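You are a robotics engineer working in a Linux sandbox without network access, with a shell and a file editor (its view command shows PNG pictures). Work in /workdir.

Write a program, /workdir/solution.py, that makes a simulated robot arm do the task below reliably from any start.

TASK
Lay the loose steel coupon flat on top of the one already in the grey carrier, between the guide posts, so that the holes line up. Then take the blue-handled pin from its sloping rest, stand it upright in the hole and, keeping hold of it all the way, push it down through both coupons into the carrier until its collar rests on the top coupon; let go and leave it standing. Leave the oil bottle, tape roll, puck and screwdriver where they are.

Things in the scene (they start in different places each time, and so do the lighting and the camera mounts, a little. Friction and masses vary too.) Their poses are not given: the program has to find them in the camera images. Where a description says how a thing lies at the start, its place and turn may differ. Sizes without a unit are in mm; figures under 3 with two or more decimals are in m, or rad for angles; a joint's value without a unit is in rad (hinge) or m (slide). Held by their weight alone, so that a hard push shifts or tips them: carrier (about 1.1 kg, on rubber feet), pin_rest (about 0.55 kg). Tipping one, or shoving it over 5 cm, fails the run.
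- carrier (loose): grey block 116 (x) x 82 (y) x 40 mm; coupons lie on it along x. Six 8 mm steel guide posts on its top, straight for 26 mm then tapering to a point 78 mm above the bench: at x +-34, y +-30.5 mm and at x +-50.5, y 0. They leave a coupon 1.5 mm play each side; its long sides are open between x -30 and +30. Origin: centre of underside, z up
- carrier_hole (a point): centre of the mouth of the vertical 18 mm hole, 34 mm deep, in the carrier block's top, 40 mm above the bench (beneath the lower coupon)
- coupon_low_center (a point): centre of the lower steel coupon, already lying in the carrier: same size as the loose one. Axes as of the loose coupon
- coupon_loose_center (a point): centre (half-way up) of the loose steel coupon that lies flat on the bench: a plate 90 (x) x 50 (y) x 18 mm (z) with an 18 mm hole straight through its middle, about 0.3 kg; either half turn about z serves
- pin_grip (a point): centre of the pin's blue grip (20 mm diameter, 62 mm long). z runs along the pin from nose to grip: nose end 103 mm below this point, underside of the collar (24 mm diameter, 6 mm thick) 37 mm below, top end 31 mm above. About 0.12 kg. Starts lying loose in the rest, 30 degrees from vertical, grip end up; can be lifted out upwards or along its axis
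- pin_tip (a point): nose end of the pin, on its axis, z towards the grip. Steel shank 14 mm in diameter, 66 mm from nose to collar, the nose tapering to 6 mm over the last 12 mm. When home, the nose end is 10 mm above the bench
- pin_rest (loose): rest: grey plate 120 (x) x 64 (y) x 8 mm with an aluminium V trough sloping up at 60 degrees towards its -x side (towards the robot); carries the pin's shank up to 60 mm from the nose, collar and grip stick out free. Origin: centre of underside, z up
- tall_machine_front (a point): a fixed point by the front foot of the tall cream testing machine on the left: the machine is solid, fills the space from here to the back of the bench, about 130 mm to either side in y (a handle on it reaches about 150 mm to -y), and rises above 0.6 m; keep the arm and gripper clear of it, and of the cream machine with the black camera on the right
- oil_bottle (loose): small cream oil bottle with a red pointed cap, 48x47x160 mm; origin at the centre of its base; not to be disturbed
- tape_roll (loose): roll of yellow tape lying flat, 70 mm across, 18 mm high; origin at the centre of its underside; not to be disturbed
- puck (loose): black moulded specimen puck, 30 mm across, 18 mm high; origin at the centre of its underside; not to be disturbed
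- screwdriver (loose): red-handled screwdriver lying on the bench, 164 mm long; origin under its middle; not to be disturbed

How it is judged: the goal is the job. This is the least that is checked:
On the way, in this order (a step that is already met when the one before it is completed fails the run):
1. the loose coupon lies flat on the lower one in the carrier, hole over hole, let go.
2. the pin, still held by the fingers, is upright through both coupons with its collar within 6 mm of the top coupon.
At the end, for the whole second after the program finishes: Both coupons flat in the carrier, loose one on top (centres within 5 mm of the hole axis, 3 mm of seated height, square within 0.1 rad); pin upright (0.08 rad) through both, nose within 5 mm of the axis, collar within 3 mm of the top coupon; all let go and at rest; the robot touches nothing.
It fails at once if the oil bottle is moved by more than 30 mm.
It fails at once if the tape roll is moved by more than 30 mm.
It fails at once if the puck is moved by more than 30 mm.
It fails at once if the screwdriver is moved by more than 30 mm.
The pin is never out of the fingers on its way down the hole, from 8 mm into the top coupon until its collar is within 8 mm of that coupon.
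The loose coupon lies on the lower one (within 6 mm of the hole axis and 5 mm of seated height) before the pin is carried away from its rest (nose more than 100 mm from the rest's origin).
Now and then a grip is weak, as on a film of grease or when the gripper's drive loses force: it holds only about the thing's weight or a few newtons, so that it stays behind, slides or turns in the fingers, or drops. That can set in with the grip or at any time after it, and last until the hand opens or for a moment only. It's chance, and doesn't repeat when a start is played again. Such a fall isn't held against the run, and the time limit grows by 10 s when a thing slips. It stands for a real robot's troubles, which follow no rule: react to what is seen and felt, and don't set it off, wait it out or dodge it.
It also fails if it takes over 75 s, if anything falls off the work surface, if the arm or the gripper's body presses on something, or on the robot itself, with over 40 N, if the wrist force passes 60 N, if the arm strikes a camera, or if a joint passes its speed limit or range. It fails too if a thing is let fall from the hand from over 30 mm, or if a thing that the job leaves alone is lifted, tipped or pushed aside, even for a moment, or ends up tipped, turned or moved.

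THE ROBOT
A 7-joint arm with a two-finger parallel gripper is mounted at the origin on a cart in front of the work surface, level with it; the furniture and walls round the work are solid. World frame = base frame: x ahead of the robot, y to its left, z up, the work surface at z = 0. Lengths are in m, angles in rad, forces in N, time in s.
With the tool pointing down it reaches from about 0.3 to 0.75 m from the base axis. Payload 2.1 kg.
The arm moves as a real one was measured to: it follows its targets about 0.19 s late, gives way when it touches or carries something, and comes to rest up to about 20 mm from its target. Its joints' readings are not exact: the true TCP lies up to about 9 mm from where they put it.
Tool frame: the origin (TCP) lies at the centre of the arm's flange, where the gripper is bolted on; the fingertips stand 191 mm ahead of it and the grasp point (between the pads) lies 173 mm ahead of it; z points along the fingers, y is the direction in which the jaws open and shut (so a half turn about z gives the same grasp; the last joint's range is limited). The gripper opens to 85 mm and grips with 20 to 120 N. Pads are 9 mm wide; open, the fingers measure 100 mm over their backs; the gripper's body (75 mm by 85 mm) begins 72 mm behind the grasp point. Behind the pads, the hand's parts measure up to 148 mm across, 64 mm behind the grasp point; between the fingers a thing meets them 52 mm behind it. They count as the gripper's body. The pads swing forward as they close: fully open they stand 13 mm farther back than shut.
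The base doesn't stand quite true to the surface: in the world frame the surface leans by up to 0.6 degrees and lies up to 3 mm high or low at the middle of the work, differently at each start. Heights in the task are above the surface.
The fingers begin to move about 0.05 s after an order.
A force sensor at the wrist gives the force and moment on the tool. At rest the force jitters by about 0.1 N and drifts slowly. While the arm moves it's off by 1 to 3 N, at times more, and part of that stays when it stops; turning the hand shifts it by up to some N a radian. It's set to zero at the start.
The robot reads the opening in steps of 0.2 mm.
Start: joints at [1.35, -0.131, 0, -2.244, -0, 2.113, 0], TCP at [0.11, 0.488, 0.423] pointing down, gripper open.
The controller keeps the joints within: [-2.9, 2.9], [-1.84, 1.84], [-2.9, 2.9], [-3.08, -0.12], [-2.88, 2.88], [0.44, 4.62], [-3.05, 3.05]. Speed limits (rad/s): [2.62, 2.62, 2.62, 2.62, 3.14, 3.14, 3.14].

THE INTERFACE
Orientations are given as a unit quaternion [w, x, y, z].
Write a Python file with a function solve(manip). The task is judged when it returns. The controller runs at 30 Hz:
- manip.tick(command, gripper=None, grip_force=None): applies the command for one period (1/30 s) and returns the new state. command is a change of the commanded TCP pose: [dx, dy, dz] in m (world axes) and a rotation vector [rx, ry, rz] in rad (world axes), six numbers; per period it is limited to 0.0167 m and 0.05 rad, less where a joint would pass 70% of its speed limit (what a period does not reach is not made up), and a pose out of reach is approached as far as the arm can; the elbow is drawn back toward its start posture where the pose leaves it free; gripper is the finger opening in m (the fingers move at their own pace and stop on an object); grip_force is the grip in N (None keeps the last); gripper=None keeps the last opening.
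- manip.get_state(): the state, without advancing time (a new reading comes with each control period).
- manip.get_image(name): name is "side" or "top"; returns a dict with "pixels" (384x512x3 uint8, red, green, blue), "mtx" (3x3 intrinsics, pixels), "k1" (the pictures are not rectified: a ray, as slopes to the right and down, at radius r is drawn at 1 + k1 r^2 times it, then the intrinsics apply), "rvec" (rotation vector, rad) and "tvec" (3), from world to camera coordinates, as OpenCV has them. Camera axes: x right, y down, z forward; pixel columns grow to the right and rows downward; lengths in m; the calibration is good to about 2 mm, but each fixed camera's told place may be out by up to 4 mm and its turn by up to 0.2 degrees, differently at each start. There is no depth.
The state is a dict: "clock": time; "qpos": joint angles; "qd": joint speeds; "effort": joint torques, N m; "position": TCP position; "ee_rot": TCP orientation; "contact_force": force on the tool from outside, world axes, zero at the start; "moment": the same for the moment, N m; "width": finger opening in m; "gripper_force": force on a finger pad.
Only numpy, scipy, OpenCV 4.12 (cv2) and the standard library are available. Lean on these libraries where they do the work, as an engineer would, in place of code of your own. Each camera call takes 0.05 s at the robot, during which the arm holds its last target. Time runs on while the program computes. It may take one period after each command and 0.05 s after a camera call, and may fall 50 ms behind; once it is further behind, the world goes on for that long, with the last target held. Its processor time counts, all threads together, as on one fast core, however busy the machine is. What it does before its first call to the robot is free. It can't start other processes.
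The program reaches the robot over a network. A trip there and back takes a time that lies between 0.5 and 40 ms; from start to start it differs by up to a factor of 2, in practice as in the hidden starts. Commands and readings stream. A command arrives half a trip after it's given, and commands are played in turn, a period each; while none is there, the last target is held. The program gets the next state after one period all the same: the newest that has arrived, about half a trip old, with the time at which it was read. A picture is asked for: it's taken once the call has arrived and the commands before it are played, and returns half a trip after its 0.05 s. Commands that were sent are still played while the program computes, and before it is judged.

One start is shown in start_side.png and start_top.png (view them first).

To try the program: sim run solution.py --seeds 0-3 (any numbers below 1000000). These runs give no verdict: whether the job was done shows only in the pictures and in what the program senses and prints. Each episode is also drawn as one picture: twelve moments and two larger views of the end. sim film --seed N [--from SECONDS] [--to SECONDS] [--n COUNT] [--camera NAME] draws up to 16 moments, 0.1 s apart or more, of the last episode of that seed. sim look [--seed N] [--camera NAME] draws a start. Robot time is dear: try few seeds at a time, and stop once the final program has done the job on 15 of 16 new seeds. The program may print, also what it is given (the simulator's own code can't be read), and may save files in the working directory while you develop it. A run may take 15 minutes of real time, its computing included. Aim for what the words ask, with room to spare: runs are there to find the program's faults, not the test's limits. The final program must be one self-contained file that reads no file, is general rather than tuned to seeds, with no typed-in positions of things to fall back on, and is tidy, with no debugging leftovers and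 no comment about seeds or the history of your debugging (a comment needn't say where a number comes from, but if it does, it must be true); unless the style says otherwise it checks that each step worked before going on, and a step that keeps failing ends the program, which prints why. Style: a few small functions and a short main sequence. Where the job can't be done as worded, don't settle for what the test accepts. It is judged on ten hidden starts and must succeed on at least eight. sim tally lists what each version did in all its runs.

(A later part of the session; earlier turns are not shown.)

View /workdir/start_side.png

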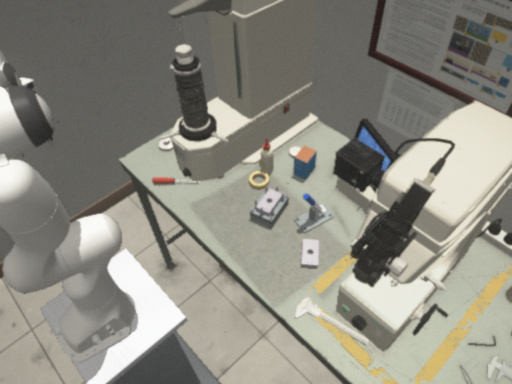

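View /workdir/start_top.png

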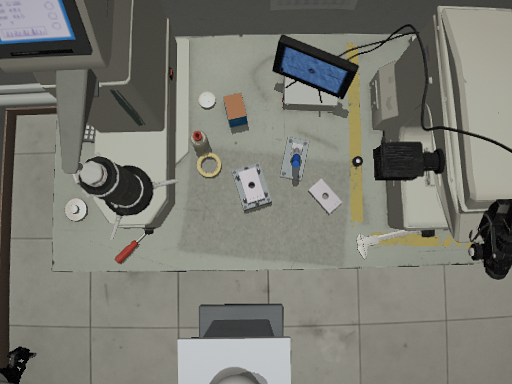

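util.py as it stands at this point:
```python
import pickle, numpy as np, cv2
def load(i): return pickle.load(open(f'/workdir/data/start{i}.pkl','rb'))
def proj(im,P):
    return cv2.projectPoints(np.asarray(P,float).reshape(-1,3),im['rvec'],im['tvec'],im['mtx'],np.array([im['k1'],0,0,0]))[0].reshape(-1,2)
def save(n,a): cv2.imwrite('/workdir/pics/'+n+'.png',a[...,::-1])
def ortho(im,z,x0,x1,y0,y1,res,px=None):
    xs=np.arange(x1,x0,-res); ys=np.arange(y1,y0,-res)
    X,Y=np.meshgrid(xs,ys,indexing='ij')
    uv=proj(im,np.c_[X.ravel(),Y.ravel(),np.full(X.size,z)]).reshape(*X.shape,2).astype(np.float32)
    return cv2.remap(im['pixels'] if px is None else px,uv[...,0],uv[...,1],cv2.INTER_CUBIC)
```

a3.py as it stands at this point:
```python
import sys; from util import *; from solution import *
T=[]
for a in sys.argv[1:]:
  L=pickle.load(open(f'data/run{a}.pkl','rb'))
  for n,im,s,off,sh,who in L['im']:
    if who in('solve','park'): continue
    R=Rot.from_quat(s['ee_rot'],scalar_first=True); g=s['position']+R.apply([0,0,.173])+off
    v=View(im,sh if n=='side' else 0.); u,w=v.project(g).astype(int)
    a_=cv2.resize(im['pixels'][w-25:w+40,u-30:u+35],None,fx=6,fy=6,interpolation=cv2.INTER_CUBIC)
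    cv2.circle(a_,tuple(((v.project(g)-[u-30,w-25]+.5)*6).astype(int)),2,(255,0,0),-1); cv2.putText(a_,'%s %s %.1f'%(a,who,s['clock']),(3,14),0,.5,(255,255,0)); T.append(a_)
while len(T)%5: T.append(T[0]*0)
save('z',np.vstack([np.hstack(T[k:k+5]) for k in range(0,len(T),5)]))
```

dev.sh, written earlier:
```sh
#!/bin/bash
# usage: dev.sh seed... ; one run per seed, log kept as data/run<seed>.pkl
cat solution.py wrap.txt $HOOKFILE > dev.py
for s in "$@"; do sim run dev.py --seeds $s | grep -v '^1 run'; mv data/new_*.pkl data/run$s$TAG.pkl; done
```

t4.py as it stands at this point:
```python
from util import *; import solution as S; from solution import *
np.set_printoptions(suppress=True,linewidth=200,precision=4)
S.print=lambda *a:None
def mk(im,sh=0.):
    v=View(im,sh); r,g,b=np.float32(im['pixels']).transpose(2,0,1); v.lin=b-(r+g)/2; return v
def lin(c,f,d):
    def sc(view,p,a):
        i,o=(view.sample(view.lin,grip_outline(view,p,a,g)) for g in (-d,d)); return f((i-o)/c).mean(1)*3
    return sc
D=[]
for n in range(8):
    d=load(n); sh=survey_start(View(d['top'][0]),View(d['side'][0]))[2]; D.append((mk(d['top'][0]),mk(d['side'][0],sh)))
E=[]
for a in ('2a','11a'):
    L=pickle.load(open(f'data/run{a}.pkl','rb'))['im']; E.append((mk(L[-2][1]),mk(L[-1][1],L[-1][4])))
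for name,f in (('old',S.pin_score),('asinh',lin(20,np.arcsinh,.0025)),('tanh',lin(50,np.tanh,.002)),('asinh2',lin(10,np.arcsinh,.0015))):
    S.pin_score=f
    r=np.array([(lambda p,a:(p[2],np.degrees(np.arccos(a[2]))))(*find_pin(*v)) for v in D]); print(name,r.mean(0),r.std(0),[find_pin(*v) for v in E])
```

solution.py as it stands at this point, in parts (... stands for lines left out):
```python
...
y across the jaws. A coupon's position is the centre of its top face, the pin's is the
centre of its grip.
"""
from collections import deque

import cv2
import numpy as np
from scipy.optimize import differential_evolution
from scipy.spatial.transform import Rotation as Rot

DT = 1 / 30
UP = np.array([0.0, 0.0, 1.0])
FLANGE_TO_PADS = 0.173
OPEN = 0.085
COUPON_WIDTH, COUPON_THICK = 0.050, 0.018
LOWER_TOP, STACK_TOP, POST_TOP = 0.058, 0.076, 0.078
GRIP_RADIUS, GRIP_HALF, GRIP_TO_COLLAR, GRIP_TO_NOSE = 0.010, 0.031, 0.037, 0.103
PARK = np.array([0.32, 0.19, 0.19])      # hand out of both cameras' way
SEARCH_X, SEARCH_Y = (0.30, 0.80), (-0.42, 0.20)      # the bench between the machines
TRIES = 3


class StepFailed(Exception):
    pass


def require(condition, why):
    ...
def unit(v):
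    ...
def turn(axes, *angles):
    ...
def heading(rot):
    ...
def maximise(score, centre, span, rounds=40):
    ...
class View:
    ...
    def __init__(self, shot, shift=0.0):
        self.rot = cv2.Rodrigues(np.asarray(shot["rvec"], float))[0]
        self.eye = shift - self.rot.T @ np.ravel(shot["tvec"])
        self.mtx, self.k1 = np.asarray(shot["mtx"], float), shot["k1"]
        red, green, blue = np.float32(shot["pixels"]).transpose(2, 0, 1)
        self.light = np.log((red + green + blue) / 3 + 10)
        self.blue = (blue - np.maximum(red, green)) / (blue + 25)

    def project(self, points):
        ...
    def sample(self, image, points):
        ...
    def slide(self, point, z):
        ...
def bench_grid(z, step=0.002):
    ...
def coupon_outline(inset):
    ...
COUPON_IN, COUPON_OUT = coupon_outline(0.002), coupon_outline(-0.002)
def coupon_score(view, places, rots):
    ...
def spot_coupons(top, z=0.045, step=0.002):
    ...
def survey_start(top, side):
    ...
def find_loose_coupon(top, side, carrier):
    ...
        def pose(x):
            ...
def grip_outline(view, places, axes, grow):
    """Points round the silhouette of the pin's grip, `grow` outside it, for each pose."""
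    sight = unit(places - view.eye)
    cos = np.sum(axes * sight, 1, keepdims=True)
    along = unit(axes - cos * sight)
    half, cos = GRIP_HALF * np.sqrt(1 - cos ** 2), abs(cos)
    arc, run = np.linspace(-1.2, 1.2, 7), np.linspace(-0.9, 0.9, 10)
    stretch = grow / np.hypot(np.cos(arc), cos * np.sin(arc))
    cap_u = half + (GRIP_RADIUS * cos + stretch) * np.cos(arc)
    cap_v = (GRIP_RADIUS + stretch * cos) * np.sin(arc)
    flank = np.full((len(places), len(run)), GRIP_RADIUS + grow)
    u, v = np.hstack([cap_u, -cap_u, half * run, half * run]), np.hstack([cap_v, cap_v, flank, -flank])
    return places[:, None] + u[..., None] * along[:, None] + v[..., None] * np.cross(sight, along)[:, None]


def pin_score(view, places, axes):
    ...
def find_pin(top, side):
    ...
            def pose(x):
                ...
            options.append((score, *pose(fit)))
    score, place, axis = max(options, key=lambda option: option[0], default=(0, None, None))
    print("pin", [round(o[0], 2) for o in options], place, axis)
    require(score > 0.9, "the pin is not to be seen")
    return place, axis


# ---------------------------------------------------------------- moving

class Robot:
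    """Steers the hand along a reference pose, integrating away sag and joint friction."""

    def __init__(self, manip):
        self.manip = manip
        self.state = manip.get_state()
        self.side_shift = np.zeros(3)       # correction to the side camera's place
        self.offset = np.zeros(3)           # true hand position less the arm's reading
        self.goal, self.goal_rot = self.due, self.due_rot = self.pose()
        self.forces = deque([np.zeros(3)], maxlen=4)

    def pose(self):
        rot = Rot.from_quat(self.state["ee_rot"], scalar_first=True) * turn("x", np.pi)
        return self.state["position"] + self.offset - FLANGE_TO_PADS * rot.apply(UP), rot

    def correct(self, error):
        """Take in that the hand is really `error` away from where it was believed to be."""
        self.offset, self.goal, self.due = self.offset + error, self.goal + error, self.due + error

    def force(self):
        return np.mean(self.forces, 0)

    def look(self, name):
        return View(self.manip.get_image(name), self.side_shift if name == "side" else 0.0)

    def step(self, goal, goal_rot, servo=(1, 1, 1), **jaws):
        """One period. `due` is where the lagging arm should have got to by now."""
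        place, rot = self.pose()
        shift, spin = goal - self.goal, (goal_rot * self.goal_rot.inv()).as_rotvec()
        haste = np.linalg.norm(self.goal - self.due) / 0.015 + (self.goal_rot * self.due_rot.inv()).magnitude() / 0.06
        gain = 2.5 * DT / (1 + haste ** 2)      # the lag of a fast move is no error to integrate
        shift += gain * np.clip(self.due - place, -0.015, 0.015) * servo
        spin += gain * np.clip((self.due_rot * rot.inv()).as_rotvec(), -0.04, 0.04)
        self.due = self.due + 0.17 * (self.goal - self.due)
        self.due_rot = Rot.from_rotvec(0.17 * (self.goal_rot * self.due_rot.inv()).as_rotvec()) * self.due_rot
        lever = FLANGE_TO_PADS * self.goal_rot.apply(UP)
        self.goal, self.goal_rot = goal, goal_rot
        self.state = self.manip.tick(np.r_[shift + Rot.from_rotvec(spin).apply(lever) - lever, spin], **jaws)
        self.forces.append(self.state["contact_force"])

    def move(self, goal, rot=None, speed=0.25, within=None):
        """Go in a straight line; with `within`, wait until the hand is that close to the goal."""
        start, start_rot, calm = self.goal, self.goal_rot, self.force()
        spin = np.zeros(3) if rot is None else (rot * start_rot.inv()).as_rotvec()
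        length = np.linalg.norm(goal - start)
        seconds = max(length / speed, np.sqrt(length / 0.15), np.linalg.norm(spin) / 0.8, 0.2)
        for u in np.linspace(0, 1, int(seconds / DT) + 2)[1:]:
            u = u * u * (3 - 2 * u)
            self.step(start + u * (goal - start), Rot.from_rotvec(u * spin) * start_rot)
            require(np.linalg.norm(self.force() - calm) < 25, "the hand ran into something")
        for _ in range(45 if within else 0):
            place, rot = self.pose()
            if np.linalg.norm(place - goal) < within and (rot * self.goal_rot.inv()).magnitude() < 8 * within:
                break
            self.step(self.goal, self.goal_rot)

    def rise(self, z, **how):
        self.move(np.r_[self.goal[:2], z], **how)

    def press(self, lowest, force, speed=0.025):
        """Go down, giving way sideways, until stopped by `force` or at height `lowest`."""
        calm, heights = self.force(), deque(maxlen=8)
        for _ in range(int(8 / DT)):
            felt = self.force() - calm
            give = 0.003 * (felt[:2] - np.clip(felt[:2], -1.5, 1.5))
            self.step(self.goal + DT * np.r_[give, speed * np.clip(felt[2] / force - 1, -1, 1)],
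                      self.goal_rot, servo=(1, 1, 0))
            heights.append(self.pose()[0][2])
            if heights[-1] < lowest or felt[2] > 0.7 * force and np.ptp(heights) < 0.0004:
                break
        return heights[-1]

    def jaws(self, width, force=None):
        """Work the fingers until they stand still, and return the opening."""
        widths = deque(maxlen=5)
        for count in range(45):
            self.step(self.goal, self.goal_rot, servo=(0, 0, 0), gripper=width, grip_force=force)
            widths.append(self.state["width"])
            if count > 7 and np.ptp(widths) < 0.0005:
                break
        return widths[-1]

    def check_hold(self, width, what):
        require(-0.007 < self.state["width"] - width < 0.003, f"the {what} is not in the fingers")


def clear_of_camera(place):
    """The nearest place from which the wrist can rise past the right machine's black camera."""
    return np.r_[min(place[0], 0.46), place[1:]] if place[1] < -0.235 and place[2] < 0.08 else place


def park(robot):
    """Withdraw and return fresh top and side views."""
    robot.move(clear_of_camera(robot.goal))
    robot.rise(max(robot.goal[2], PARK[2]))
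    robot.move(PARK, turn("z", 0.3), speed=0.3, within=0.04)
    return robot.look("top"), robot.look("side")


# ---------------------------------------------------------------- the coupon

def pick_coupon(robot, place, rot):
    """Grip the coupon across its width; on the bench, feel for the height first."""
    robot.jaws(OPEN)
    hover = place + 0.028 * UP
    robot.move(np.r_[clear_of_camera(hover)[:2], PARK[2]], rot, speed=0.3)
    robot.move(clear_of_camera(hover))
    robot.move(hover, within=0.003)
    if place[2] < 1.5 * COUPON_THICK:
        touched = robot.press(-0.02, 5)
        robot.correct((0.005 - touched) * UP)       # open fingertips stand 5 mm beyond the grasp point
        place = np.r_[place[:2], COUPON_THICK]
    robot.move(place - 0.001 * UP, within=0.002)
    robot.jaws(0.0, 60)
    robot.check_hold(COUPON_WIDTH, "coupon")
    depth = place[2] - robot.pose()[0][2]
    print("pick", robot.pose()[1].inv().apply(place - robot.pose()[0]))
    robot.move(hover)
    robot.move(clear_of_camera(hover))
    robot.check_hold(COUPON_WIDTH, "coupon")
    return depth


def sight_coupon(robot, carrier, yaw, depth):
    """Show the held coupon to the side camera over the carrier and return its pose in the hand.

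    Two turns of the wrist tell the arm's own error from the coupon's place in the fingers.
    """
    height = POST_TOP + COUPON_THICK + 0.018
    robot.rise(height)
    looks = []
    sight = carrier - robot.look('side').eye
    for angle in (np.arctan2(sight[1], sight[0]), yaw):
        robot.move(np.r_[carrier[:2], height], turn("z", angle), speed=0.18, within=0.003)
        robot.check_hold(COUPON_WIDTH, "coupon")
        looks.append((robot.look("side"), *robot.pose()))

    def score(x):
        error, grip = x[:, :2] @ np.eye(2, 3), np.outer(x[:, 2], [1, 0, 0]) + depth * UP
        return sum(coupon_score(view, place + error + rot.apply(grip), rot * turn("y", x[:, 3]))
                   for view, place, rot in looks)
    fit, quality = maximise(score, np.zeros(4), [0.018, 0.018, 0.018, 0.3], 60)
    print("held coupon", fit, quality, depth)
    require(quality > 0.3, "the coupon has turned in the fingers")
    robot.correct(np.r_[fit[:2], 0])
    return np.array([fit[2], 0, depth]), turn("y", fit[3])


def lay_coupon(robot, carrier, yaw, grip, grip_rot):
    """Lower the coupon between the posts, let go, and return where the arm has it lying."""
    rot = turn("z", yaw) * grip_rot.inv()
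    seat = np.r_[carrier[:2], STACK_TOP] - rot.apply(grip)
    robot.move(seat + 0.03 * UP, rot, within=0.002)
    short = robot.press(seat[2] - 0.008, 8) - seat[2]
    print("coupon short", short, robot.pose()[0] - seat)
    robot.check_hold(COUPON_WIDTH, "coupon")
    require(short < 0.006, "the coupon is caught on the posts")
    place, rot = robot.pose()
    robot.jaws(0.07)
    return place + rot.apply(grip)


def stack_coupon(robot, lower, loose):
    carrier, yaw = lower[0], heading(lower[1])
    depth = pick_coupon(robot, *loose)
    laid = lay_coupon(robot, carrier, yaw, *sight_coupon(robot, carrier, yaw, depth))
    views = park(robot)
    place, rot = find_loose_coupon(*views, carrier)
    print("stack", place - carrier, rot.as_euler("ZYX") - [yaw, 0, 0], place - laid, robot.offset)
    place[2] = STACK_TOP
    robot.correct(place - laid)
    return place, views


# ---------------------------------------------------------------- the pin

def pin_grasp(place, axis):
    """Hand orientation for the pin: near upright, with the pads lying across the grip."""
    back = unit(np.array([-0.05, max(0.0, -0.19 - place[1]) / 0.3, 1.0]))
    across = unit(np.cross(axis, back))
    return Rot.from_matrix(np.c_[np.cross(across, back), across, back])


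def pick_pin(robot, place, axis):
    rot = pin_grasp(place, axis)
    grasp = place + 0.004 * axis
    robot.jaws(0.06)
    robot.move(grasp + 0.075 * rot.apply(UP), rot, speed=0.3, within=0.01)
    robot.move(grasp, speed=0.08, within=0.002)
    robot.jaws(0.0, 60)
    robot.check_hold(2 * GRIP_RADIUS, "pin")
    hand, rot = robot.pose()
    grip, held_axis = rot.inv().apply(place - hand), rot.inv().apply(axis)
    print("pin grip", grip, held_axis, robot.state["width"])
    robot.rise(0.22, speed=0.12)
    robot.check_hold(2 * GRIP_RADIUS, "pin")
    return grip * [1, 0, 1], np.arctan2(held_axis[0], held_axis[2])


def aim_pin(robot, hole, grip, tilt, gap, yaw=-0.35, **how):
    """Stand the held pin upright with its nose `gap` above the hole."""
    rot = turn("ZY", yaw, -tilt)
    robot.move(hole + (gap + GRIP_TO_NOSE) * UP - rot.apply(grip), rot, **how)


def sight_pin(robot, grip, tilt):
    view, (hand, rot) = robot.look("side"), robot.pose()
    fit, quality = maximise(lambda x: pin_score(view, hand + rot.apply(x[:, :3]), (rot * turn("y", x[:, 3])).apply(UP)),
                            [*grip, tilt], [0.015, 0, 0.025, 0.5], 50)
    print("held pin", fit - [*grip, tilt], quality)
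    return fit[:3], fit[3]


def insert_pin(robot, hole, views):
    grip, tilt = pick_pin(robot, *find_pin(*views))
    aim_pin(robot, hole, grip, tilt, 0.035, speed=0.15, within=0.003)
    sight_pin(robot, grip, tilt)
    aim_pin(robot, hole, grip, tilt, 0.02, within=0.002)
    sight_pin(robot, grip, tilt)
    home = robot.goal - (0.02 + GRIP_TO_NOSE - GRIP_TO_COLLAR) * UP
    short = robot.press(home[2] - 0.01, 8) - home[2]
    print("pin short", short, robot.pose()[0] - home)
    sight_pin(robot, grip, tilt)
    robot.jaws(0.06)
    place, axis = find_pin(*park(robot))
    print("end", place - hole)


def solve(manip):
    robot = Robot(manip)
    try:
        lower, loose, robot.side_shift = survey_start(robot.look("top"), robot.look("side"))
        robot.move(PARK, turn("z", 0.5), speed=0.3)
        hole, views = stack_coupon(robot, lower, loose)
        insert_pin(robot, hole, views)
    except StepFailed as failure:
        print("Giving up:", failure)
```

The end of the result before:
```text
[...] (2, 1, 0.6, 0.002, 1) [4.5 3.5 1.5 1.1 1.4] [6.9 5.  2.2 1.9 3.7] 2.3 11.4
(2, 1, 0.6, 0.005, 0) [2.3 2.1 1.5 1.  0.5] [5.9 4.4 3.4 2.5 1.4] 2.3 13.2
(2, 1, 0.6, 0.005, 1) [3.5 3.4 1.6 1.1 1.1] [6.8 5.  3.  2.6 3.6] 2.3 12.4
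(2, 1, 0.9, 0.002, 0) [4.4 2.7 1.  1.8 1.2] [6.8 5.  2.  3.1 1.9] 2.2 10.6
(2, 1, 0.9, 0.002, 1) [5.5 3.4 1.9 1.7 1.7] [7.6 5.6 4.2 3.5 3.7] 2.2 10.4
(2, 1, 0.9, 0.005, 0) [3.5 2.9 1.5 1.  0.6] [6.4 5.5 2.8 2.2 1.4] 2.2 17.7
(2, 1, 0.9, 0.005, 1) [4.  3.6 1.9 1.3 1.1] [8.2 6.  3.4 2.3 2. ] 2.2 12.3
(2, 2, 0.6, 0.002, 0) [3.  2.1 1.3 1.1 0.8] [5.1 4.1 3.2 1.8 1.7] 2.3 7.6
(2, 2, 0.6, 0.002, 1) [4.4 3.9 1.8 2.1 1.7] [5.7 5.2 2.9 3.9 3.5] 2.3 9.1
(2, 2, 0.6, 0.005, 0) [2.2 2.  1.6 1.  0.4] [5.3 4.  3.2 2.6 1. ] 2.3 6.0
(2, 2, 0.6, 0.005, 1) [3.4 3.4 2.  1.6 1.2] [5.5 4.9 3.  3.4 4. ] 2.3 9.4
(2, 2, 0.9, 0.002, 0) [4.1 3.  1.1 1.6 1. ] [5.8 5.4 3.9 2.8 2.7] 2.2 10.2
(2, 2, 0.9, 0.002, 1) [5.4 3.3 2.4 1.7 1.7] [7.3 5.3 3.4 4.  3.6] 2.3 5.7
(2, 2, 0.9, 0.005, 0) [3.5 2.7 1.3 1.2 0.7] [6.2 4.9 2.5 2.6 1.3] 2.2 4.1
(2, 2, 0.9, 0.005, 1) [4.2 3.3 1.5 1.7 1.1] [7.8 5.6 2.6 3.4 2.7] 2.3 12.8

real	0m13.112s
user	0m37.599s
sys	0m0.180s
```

```bash
cd /workdir; python3 - <<'E'
s=open('solution.py').read()
head=s[:s.index("# ---------------------------------------------------------------- moving")]
head=head.replace("from scipy.optimize","from scipy.interpolate import BPoly\nfrom scipy.optimize")
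head=head.replace("LOWER_TOP, STACK_TOP, POST_TOP = 0.058, 0.076, 0.078","LOWER_TOP, STACK_TOP = 0.058, 0.076")
head=head.replace("GRIP_RADIUS, GRIP_HALF, GRIP_TO_COLLAR, GRIP_TO_NOSE = 0.010, 0.031, 0.037, 0.103",
"GRIP_RADIUS, GRIP_TO_COLLAR, GRIP_TO_NOSE = 0.010, 0.037, 0.103\nBLUE_FROM, BLUE_TO = -0.028, 0.031       # the stretch of the grip that shows blue")
head=head.replace('''PARK = np.array([0.32, 0.19, 0.19])      # hand out of both cameras' way
SEARCH_X, SEARCH_Y = (0.30, 0.80), (-0.42, 0.20)      # the bench between the machines
TRIES = 3
''','''GRIP_FORCE = 60
PARK = np.array([0.32, 0.19, 0.20])      # hand out of both cameras' way
LANE_X = 0.42                            # long moves bow in towards here, short of the tall things
CARRY_Z = 0.135                          # hand height that takes a coupon over the guide posts
SEARCH_X, SEARCH_Y = (0.30, 0.80), (-0.42, 0.20)      # the bench between the machines
TRIES = 3

# Edges (y0, z0, y1, z1 in mm) of one half of the open hand as the side camera sees it face on,
# with the hand to the right of each when y is drawn to the right and z upwards.
HAND_EDGES = np.array([[36, 145, 37, 122], [65, 108, 71, 55], [69, 50, 59, 50], [46, 47, 25, 64],
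                       [20, 66, 2, 66], [41, 91, 54, 73], [61, 81, 48, 99]]) / 1000
''')
head=head.replace('''        self.light = np.log((red + green + blue) / 3 + 10)
''','''        self.grey = (red + green + blue) / 3
        self.light = np.log(self.grey + 10)
''')
head=head.replace('''    half, cos = GRIP_HALF * np.sqrt(1 - cos ** 2), abs(cos)
''','''    half, cos = (BLUE_TO - BLUE_FROM) / 2 * np.sqrt(1 - cos ** 2), abs(cos)
''').replace('''    return places[:, None] + u[..., None]''','''    middle = places + (BLUE_TO + BLUE_FROM) / 2 * axes
    return middle[:, None] + u[..., None]''')
head+='''def find_hand(side, place, rot):
    """The level shift from `place` to where the side camera sees the open hand."""
    start, end = HAND_EDGES[:, :2], HAND_EDGES[:, 2:]
    edges, inward = np.linspace(start, end, 7), unit(end - start)[:, ::-1] * [1, -1]
    rims = []
    for inset in (0.0025, -0.0025):
        half = np.pad((edges + inset * inward).reshape(-1, 2), ((0, 0), (1, 0)))
        rims.append(place + rot.apply(np.vstack([half, half * [1, -1, 1]])))

    def score(shifts):
        inner, outer = (side.sample(side.grey, shifts[:, None] + rim) for rim in rims)
        return np.tanh((outer - inner) / 60).mean(1)
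    shift, quality = maximise(score, np.zeros(3), [0.025, 0.025, 0])
    print("hand", shift, quality)
    require(quality > 0.2, "the hand is not to be seen")
    return shift


'''
tail='''# ---------------------------------------------------------------- moving

class Robot:
    """Steers the hand along a goal pose, integrating away sag and joint friction."""

    def __init__(self, manip):
        self.manip = manip
        self.state = manip.get_state()
        self.side_shift = np.zeros(3)       # correction to the side camera's place
        self.offset = np.zeros(3)           # true hand position less the arm's reading
        self.unsure = UP                    # direction in which only touch can tell the offset
        self.goal, self.goal_rot = self.due, self.due_rot = self.pose()
        self.forces = deque([self.state["contact_force"]], maxlen=4)

    def pose(self):
        rot = Rot.from_quat(self.state["ee_rot"], scalar_first=True) * turn("x", np.pi)
        return self.state["position"] + self.offset - FLANGE_TO_PADS * rot.apply(UP), rot

    def correct(self, error):
        """Take in that the hand is really `error` away from where it was believed to be."""
        self.offset, self.goal, self.due = self.offset + error, self.goal + error, self.due + error

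    def force(self):
        return np.mean(self.forces, 0)

    def holds(self, width):
        return -0.007 < self.state["width"] - width < 0.005      # the pads give a few mm

    def look(self, name):
        return View(self.manip.get_image(name), self.side_shift if name == "side" else 0.0)

    def step(self, goal, goal_rot, servo=(1, 1, 1), **jaws):
        """One period. `due` is where the lagging arm should have got to by now."""
        place, rot = self.pose()
        lag, turn_lag = self.goal - self.due, (self.goal_rot * self.due_rot.inv()).as_rotvec()
        haste = np.linalg.norm(lag) / 0.02 + np.linalg.norm(turn_lag) / 0.08
        gain = DT / (1 + haste ** 2)        # errors in the thick of a fast move soon pass
        shift = goal - self.goal + 2.5 * gain * np.clip(self.due - place, -0.015, 0.015) * servo
        spin = (goal_rot * self.goal_rot.inv()).as_rotvec()
        spin += 1.2 * gain * np.clip((self.due_rot * rot.inv()).as_rotvec(), -0.06, 0.06) * max(servo)
        lever = FLANGE_TO_PADS * self.goal_rot.apply(UP)
        self.due, self.due_rot = self.due + 0.17 * lag, Rot.from_rotvec(0.17 * turn_lag) * self.due_rot
        self.goal, self.goal_rot = goal, goal_rot
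        self.state = self.manip.tick(np.r_[shift + Rot.from_rotvec(spin).apply(lever) - lever, spin], **jaws)
        self.forces.append(self.state["contact_force"])

    def move(self, goal, rot=None, via=(), speed=0.25, within=None):
        """Follow a line or a Bezier curve; with `within`, wait until that close to the goal."""
        path = BPoly(np.array([self.goal, *via, goal])[:, None], [0, 1])
        start_rot, calm = self.goal_rot, self.force()
        spin = np.zeros(3) if rot is None else (rot * start_rot.inv()).as_rotvec()
        length = np.linalg.norm(np.diff(path(np.linspace(0, 1, 20)), axis=0), axis=1).sum()
        seconds = max(length / speed, np.sqrt(length / 0.15), np.linalg.norm(spin) / 0.8)
        for u in np.linspace(0, 1, int(seconds / DT) + 2)[1:]:
            u = u * u * (3 - 2 * u)
            self.step(path(u), Rot.from_rotvec(u * spin) * start_rot)
            if np.linalg.norm(self.force() - calm) > 20:
                self.step(*self.pose())
                raise StepFailed("the hand ran into something")
        for _ in range(45 if within else 0):
            if np.linalg.norm(self.pose()[0] - goal) < within:
                break
            self.step(self.goal, self.goal_rot)

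    def rise(self, z, **how):
        self.move(np.r_[self.goal[:2], z], **how)

    def travel(self, goal, rot, **how):
        """A long move, by way of the free lane along the front of the bench."""
        self.move(goal, rot, [np.r_[min(end[0], LANE_X), end[1:]] for end in (self.goal, goal)], **how)

    def press(self, lowest, force):
        """Go down, giving way sideways, until stopped by `force` or at height `lowest`."""
        calm, heights = self.force(), deque(maxlen=8)
        for _ in range(int(8 / DT)):
            felt = self.force() - calm
            heights.append(self.pose()[0][2])
            stopped = felt[2] > 0.7 * force and np.ptp(heights) < 0.0004
            if stopped or heights[-1] < lowest + 0.002:
                break
            give = 0.003 * (felt[:2] - np.clip(felt[:2], -1.5, 1.5))
            sink = min(0.03, 0.006 + 2 * (heights[-1] - lowest)) * np.clip(1 - felt[2] / force, -1, 1)
            self.step(self.goal + DT * np.r_[give, -sink], self.goal_rot, servo=(1, 1, 0))
        return heights[-1]

    def settle(self, jaws=None):
        """Hold the target, and work the fingers if asked, until arm and fingers stand still."""
        recent = deque(maxlen=6)
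        for _ in range(45):
            self.step(self.goal, self.goal_rot, servo=(0, 0, 0), gripper=jaws, grip_force=GRIP_FORCE)
            recent.append([*self.pose()[0], self.state["width"]])
            if len(recent) == recent.maxlen and np.ptp(recent, axis=0).max() < 0.0008:
                break


def clear_of_camera(place):
    """The nearest place from which the wrist can rise past the right machine's black camera."""
    return np.r_[min(place[0], 0.46), place[1:]] if place[1] < -0.235 and place[2] < 0.08 else place


def park(robot):
    """Withdraw, and return fresh top and side views."""
    robot.move(clear_of_camera(robot.goal))
    robot.rise(max(robot.goal[2], PARK[2]))
    robot.travel(PARK, turn("z", 0.3), speed=0.3, within=0.04)
    return robot.look("top"), robot.look("side")


def calibrate_hand(robot, carrier):
    """Show the hand to the side camera over the carrier, to learn the error of the arm's readings."""
    spot = np.r_[carrier[:2], CARRY_Z]
    sight = spot - robot.look("side").eye
    facing = turn("z", np.arctan2(sight[1], sight[0]))
    robot.move(spot, facing, via=[PARK - [0.1, 0, 0], np.r_[PARK[0], spot[1], PARK[2]]], speed=0.3)
    robot.settle(OPEN)
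    robot.correct(find_hand(robot.look("side"), *robot.pose()))
    robot.unsure = sight / sight[2]


# ---------------------------------------------------------------- the coupon

def go_over(robot, place, rot):
    """Bring the hand to just above a coupon's place."""
    hover = place + 0.028 * UP
    robot.travel(np.r_[clear_of_camera(hover)[:2], max(CARRY_Z, hover[2])], rot)
    robot.move(clear_of_camera(hover))
    robot.move(hover, within=0.006)


def pick_coupon(robot, place, rot):
    """Grip the coupon across its width and lift it; return its position in the hand."""
    on_bench = place[2] < COUPON_THICK + 0.005
    if on_bench:
        place, rot = np.r_[place[:2], COUPON_THICK], turn("z", heading(rot))
    go_over(robot, place, rot)
    if on_bench:
        error = 0.005 - robot.press(-0.015, 5)      # open fingertips stand 5 mm beyond the hand's origin
        require(abs(error) < 0.015, "the fingertips did not meet the bench beside the coupon")
        robot.correct(error * robot.unsure)
        robot.move(place - 0.001 * UP, within=0.003)
    else:
        robot.press(place[2] - 0.008, 5)
    robot.settle(0.0)
    require(robot.holds(COUPON_WIDTH), "the fingers did not close on the coupon")
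    hand, rot = robot.pose()
    robot.rise(place[2] + 0.028)
    robot.move(clear_of_camera(robot.goal))
    robot.rise(max(CARRY_Z, robot.goal[2]), speed=0.15)
    require(robot.holds(COUPON_WIDTH), "the coupon slipped out as it was lifted")
    print("pick", rot.inv().apply(place - hand), robot.offset)
    return rot.inv().apply(place - hand) * [1, 0, 1]


def lay_coupon(robot, carrier, rot, grip):
    """Lower the coupon between the posts and let go; return where the arm has it lying."""
    seat = np.r_[carrier[:2], STACK_TOP] - rot.apply(grip)
    robot.travel(np.r_[seat[:2], CARRY_Z], rot, speed=0.2, within=0.005)
    require(robot.holds(COUPON_WIDTH), "the coupon fell on the way")
    short = robot.press(seat[2] - 0.015, 8) - seat[2]
    print("coupon short", short, robot.pose()[0] - seat, robot.force())
    require(short < 0.006, "the coupon is caught on the posts")
    hand, rot = robot.pose()
    robot.settle(0.07)
    return hand + rot.apply(grip)


def put_back(robot, place, rot):
    """Stand a badly held coupon on the bench again."""
    robot.rise(CARRY_Z + 0.01)
    go_over(robot, place + 0.01 * UP, rot)
    robot.press(-0.015, 5)


def stack_coupon(robot, lower, loose):
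    """Get the loose coupon onto the lower one; return the top of the hole and the last views."""
    (carrier, square), start = lower, loose
    for _ in range(TRIES):
        laid = None
        try:
            laid = lay_coupon(robot, carrier, square, pick_coupon(robot, *loose))
        except StepFailed as trouble:
            print("Trouble:", trouble)
            if robot.holds(COUPON_WIDTH):
                put_back(robot, *start)
        robot.settle(OPEN) if laid is None else None
        views = park(robot)
        place, rot = loose = find_loose_coupon(*views, carrier)
        print("stack", place - carrier, (rot * square.inv()).as_rotvec(), laid is not None and place - laid)
        if abs(place[2] - STACK_TOP) < 0.004 and np.linalg.norm((place - carrier)[:2]) < 0.015:
            if laid is not None:        # the pads had it centred across the jaws
                robot.correct(square.apply(square.inv().apply(place - laid) * [0, 1, 0]))
            return np.r_[place[:2], STACK_TOP], views
        robot.settle(OPEN)
    raise StepFailed("the coupon would not go into the carrier")


# ---------------------------------------------------------------- the pin

def pin_grasp(place, axis):
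    """Hand orientation for the pin: near upright, with the pads lying across the grip."""
    if axis[2] > 0.96:
        back = np.array([0.4, -0.1, 1.0])
    else:
        back = np.array([-0.05, max(0.0, -0.19 - place[1]) / 0.3, 1.0])      # away from the black camera
    across = unit(np.cross(axis, back))
    crossing = min(np.arccos(axis @ unit(back)), 0.9)
    back = Rot.from_rotvec(crossing * across).apply(axis)
    return Rot.from_matrix(np.c_[np.cross(across, back), across, back])


def pick_pin(robot, place, axis):
    """Grip the pin and lift it clear; return its position and tilt in the hand."""
    rot, grasp = pin_grasp(place, axis), place + 0.004 * axis
    robot.travel(np.r_[grasp[:2], PARK[2]], rot, speed=0.3)
    robot.rise(grasp[2] + 0.045, within=0.006)
    robot.press(grasp[2], 5)
    robot.settle(0.0)
    require(robot.holds(2 * GRIP_RADIUS), "the fingers did not close on the pin")
    hand, rot = robot.pose()
    grip, held = rot.inv().apply([place - hand, axis])
    print("pin grip", grip, held, robot.state["width"], robot.force())
    robot.rise(0.225, speed=0.12)
    require(robot.holds(2 * GRIP_RADIUS), "the pin slipped out as it was lifted")
    return grip * [1, 0, 1], np.arctan2(held[0], held[2])


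def sight_pin(robot, grip, tilt):
    """The pin's position and tilt in the hand as the side camera sees them now."""
    require(robot.holds(2 * GRIP_RADIUS), "the pin is out of the fingers")
    robot.settle()
    view, (hand, rot) = robot.look("side"), robot.pose()
    fit, quality = maximise(
        lambda x: pin_score(view, hand + rot.apply(x[:, :3]), (rot * turn("y", x[:, 3])).apply(UP)),
        [*grip, tilt], [0.02, 0, 0.03, 0.7], 50)
    print("held pin", fit - [*grip, tilt], quality, "nose", (fit[:3] - grip - GRIP_TO_NOSE * (turn("y", fit[3]).apply(UP) - turn("y", tilt).apply(UP))))
    return fit[:3], fit[3]


def push_pin(robot, hole, grip, tilt):
    """Stand the held pin over the hole, push it home and let go."""
    rot = turn("ZY", -0.35, -tilt)
    home = hole + GRIP_TO_COLLAR * UP - rot.apply(grip)
    robot.travel(home + 0.105 * UP, rot, speed=0.18, within=0.005)
    sight_pin(robot, grip, tilt)
    short = robot.press(home[2] - 0.015, 8) - home[2]
    print("pin short", short, robot.pose()[0] - home, robot.force())
    sight_pin(robot, grip, tilt)
    require(short < 0.008, "blocked")
    robot.settle(0.06)


def insert_pin(robot, hole, views):
    push_pin(robot, hole, *pick_pin(robot, *find_pin(*views)))
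    place, axis = find_pin(*park(robot))
    print("end", place - hole - GRIP_TO_COLLAR * UP)


def solve(manip):
    robot = Robot(manip)
    try:
        lower, loose, robot.side_shift = survey_start(robot.look("top"), robot.look("side"))
        calibrate_hand(robot, lower[0])
        hole, views = stack_coupon(robot, lower, loose)
        insert_pin(robot, hole, views)
    except StepFailed as failure:
        print("Giving up:", failure)
'''
open('solution.py','w').write(head+tail)
E
cat > t6.py <<'E'
import sys; from util import *; from solution import *
T=[]
for a in sys.argv[1:]:
  L=pickle.load(open(f'data/run{a}.pkl','rb'))
  n,im,s,off,sh,who=[i for i in L['im'] if i[5] in('sight_coupon','calibrate_hand')][1]
  R=Rot.from_quat(s['ee_rot'],scalar_first=True)*turn('x',np.pi); g=s['position']-R.apply([0,0,.173])
  v=View(im,sh); g=g+find_hand(v,g,R); Y,Z=np.meshgrid(np.arange(.1,-.1,-1/4000),np.arange(.16,-.02,-1/4000))
  P=g+R.apply(np.c_[0*Y.ravel(),Y.ravel(),Z.ravel()]); uv=np.float32(v.project(P)).reshape(*Y.shape,2)
  T.append(cv2.remap(im['pixels'],uv,None,cv2.INTER_CUBIC))
o=np.median(T+[t[:,::-1] for t in T],0).astype(np.uint8).copy()
for e in HAND_EDGES: cv2.line(o,(int(400+e[0]*4000),int(640-e[1]*4000)),(int(400+e[2]*4000),int(640-e[3]*4000)),(255,0,0))
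save('z',o)
E
python3 t6.py 11h 2h 13h; sed -i 's/^for name,f in .*/for name,f in (("old",S.pin_score),):/' t4.py; python3 t4.py
```

View /workdir/pics/z.png

```text
hand [-0.00867414 -0.00429721  0.        ] 0.5557960867881775
hand [-0.00036882 -0.00474665  0.        ] 0.7526397109031677
hand [-0.0026769 -0.0050965  0.       ] 0.7382304072380066
old [ 0.1214 29.5479] [0.001  0.5391] [(array([ 0.522 , -0.0813,  0.1181]), array([-0.0416, -0.0106,  0.9991])), (array([0.478 , 0.0359, 0.1151]), array([-0.0587, -0.0345,  0.9977]))]
```

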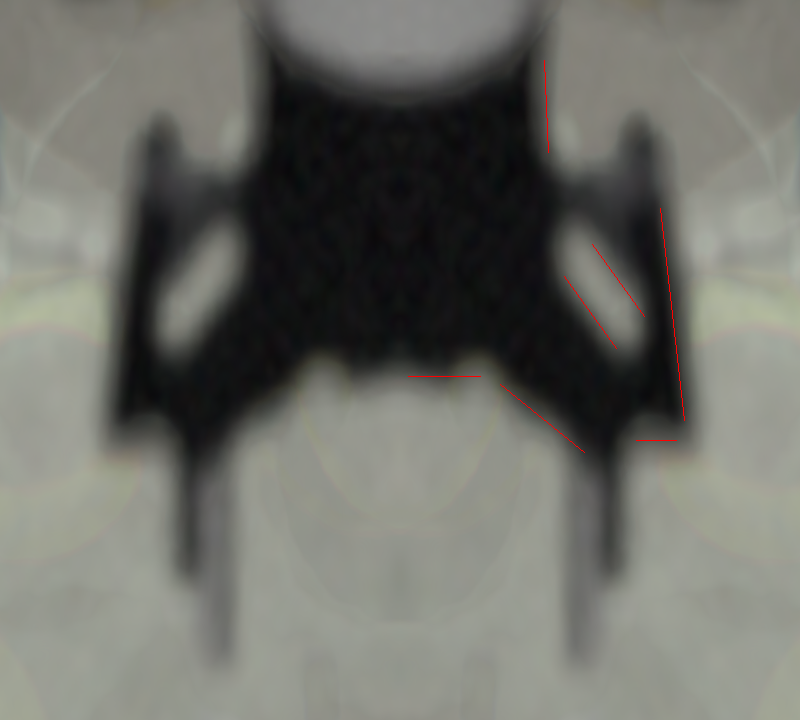

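```bash
cd /workdir; sed -i 's/\[20, 66, 2, 66\]/[15, 66, 2, 66]/' solution.py; ./dev.sh 13 8 5 0 | sed 's/np.float64//g'; python3 a3.py 13 8 5 0
```

View /workdir/pics/z.png

```text
seed 13: ran (36.27 s, 1.12 s of it while the program computed)
  peaks (forces smoothed over 0.04 s; joint_speed as a share of its limit): {'wrist_N': 12.03, 'joint_speed': 0.38}
  printed:
    3.4 hand [-0.0042 -0.0023  0.    ] 0.7440472841262817
    11.1 pick [ 0.0017 -0.0005  0.    ] [-0.0017  0.0013 -0.0052]
    15.5 coupon short 0.0006439498084768458 [ 0.0024 -0.0006  0.0006] [2.0366 2.2357 3.1259]
    19.0 stack [0.     0.0005 0.0187] [ 0.0755 -0.029  -0.0108] [-0.0024  0.001  -0.    ]
    19.1 pin [(1.47)] [ 0.5678 -0.1439  0.1207] [-0.4922  0.0743  0.8673]
    23.9 pin grip [ 0.0019  0.0005 -0.0019] [-0.4547  0.0008  0.8906] 0.017516 [0.7942 2.3059 3.3493]
    26.9 held pin [-0.0017  0.      0.0033  0.0237] 0.5065114498138428 nose [-0.0039  0.      0.0023]
    31.6 pin short -0.001029613649943792 [ 0.0012 -0.0008 -0.001 ] [ 4.952  -1.9555  7.5071]
    31.9 held pin [-0.0061  0.      0.0049 -0.0233] 0.4542962908744812 nose [-0.0039  0.      0.0061]
    34.9 pin [(1.44)] [ 0.4623 -0.0294  0.1147] [-0.019  -0.0109  0.9998]
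    34.9 end [0.001  0.0014 0.0017]
seed 13 drawn, picture: /workdir/pics/film_27_13.png
seed 8: ran (37.23 s, 1.27 s of it while the program computed)
  peaks (forces smoothed over 0.04 s; joint_speed as a share of its limit): {'wrist_N': 12.2, 'joint_speed': 0.5}
  printed:
    3.7 hand [-0.0081 -0.0028  0.    ] 0.641017735004425
    10.9 pick [ 0.0021 -0.0005 -0.0007] [-0.0056  0.0003 -0.005 ]
    15.3 coupon short 0.00024610967013741214 [ 0.0016 -0.0006  0.0002] [-3.3663  5.1955  2.6926]
    18.9 stack [-0.0003  0.0008  0.0172] [ 0.0755 -0.0202 -0.0125] [-0.0019  0.0014 -0.0011]
    19.1 pin [(1.42), (0.97)] [ 0.6531 -0.1781  0.1208] [-0.4976  0.0113  0.8673]
    24.4 pin grip [ 0.0026  0.0008 -0.0018] [-0.4526  0.0034  0.8917] 0.017365000000000002 [-3.5461  6.4569  2.9205]
    28.0 held pin [-0.0035  0.      0.0036  0.029 ] 0.4676796495914459 nose [-0.0061  0.      0.0023]
    32.5 pin short 0.00029694248869455153 [0.     0.0002 0.0003] [0.0498 6.1536 6.2778]
    32.7 held pin [-0.0035  0.      0.0033 -0.0235] 0.39461734890937805 nose [-0.0014  0.      0.0044]
    35.9 pin [(1.31), (0.96)] [ 0.5014 -0.0399  0.1163] [-0.0437 -0.0112  0.999 ]
    35.9 end [0.001  0.0002 0.0033]
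seed 8 drawn, picture: /workdir/pics/film_28_8.png
seed 5: ran (37.09 s, 1.38 s of it while the program computed)
  peaks (forces smoothed over 0.04 s; joint_speed as a share of its limit): {'wrist_N': 11.62, 'joint_speed': 0.49}
  printed:
    3.4 hand [-0.0064 -0.0002  0.    ] 0.6986381411552429
    11.5 pick [ 0.0025  0.0003 -0.0003] [-0.005   0.0017 -0.0025]
    16.1 coupon short 0.0021708518245303066 [0.003  0.0001 0.0022] [ 1.2535 -1.5705  4.456 ]
    19.7 stack [0.0011 0.0003 0.0198] [ 0.0847 -0.0347 -0.0044] [-0.0018  0.0002 -0.0004]
    20.0 pin [(1.57), (1.0)] [ 0.5863 -0.1202  0.1234] [-0.4837 -0.0569  0.8734]
    24.9 pin grip [ 0.002   0.0006 -0.002 ] [-0.4419  0.0038  0.897 ] 0.017365000000000002 [ 1.3181 -1.3311  2.2606]
    28.3 held pin [-0.0035  0.      0.0006 -0.0146] 0.5312635898590088 nose [-0.0022  0.      0.0013]
    32.4 pin short 0.005483296344121855 [-0.0001  0.0001  0.0055] [ 5.0875 -3.8288  2.7335]
    32.6 held pin [-0.0047  0.      0.0018  0.0026] 0.5033240914344788 nose [-0.005   0.      0.0016]
    35.7 pin [(1.45), (1.02)] [0.5265 0.032  0.1162] [-0.0479 -0.0502  0.9976]
    35.7 end [-0.0003  0.0006  0.0032]
seed 5 drawn, picture: /workdir/pics/film_29_5.png
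seed 0: ran (36.86 s, 1.41 s of it while the program computed)
  peaks (forces smoothed over 0.04 s; joint_speed as a share of its limit): {'wrist_N': 14.37, 'joint_speed': 0.5}
  printed:
    3.5 hand [-0.0047 -0.0039  0.    ] 0.698133111000061
    10.6 pick [ 0.0019 -0.0011 -0.0006] [-0.0016  0.0003 -0.0058]
    15.1 coupon short 0.0017297029212765824 [ 0.0011 -0.0015  0.0017] [ 2.5989 -9.7317  4.3306]
    18.6 stack [-0.001   0.0013  0.0184] [ 0.0789 -0.0444 -0.0217] [-0.0022  0.0028 -0.0014]
    18.9 pin [(1.42), (0.95)] [ 0.6635 -0.1158  0.1201] [-0.4674  0.1176  0.8762]
    24.3 pin grip [ 0.0023  0.0007 -0.0027] [-0.4398  0.0023  0.8981] 0.017516 [ 2.9478 -7.8536  4.152 ]
    27.8 held pin [-0.0012  0.      0.0026 -0.0144] 0.46491408348083496 nose [0.0001 0.     0.0032]
    32.1 pin short 0.0005952975598901428 [-0.0001 -0.0005  0.0006] [  2.9723 -10.0605   2.2669]
    32.4 held pin [-0.002   0.      0.003  -0.0005] 0.40122243762016296 nose [-0.002   0.      0.0031]
    35.5 pin [(1.45), (1.09)] [ 0.4896 -0.0019  0.1162] [-0.034  -0.0086  0.9994]
    35.5 end [ 0.0012 -0.0008  0.0032]
seed 0 drawn, picture: /workdir/pics/film_30_0.png
```

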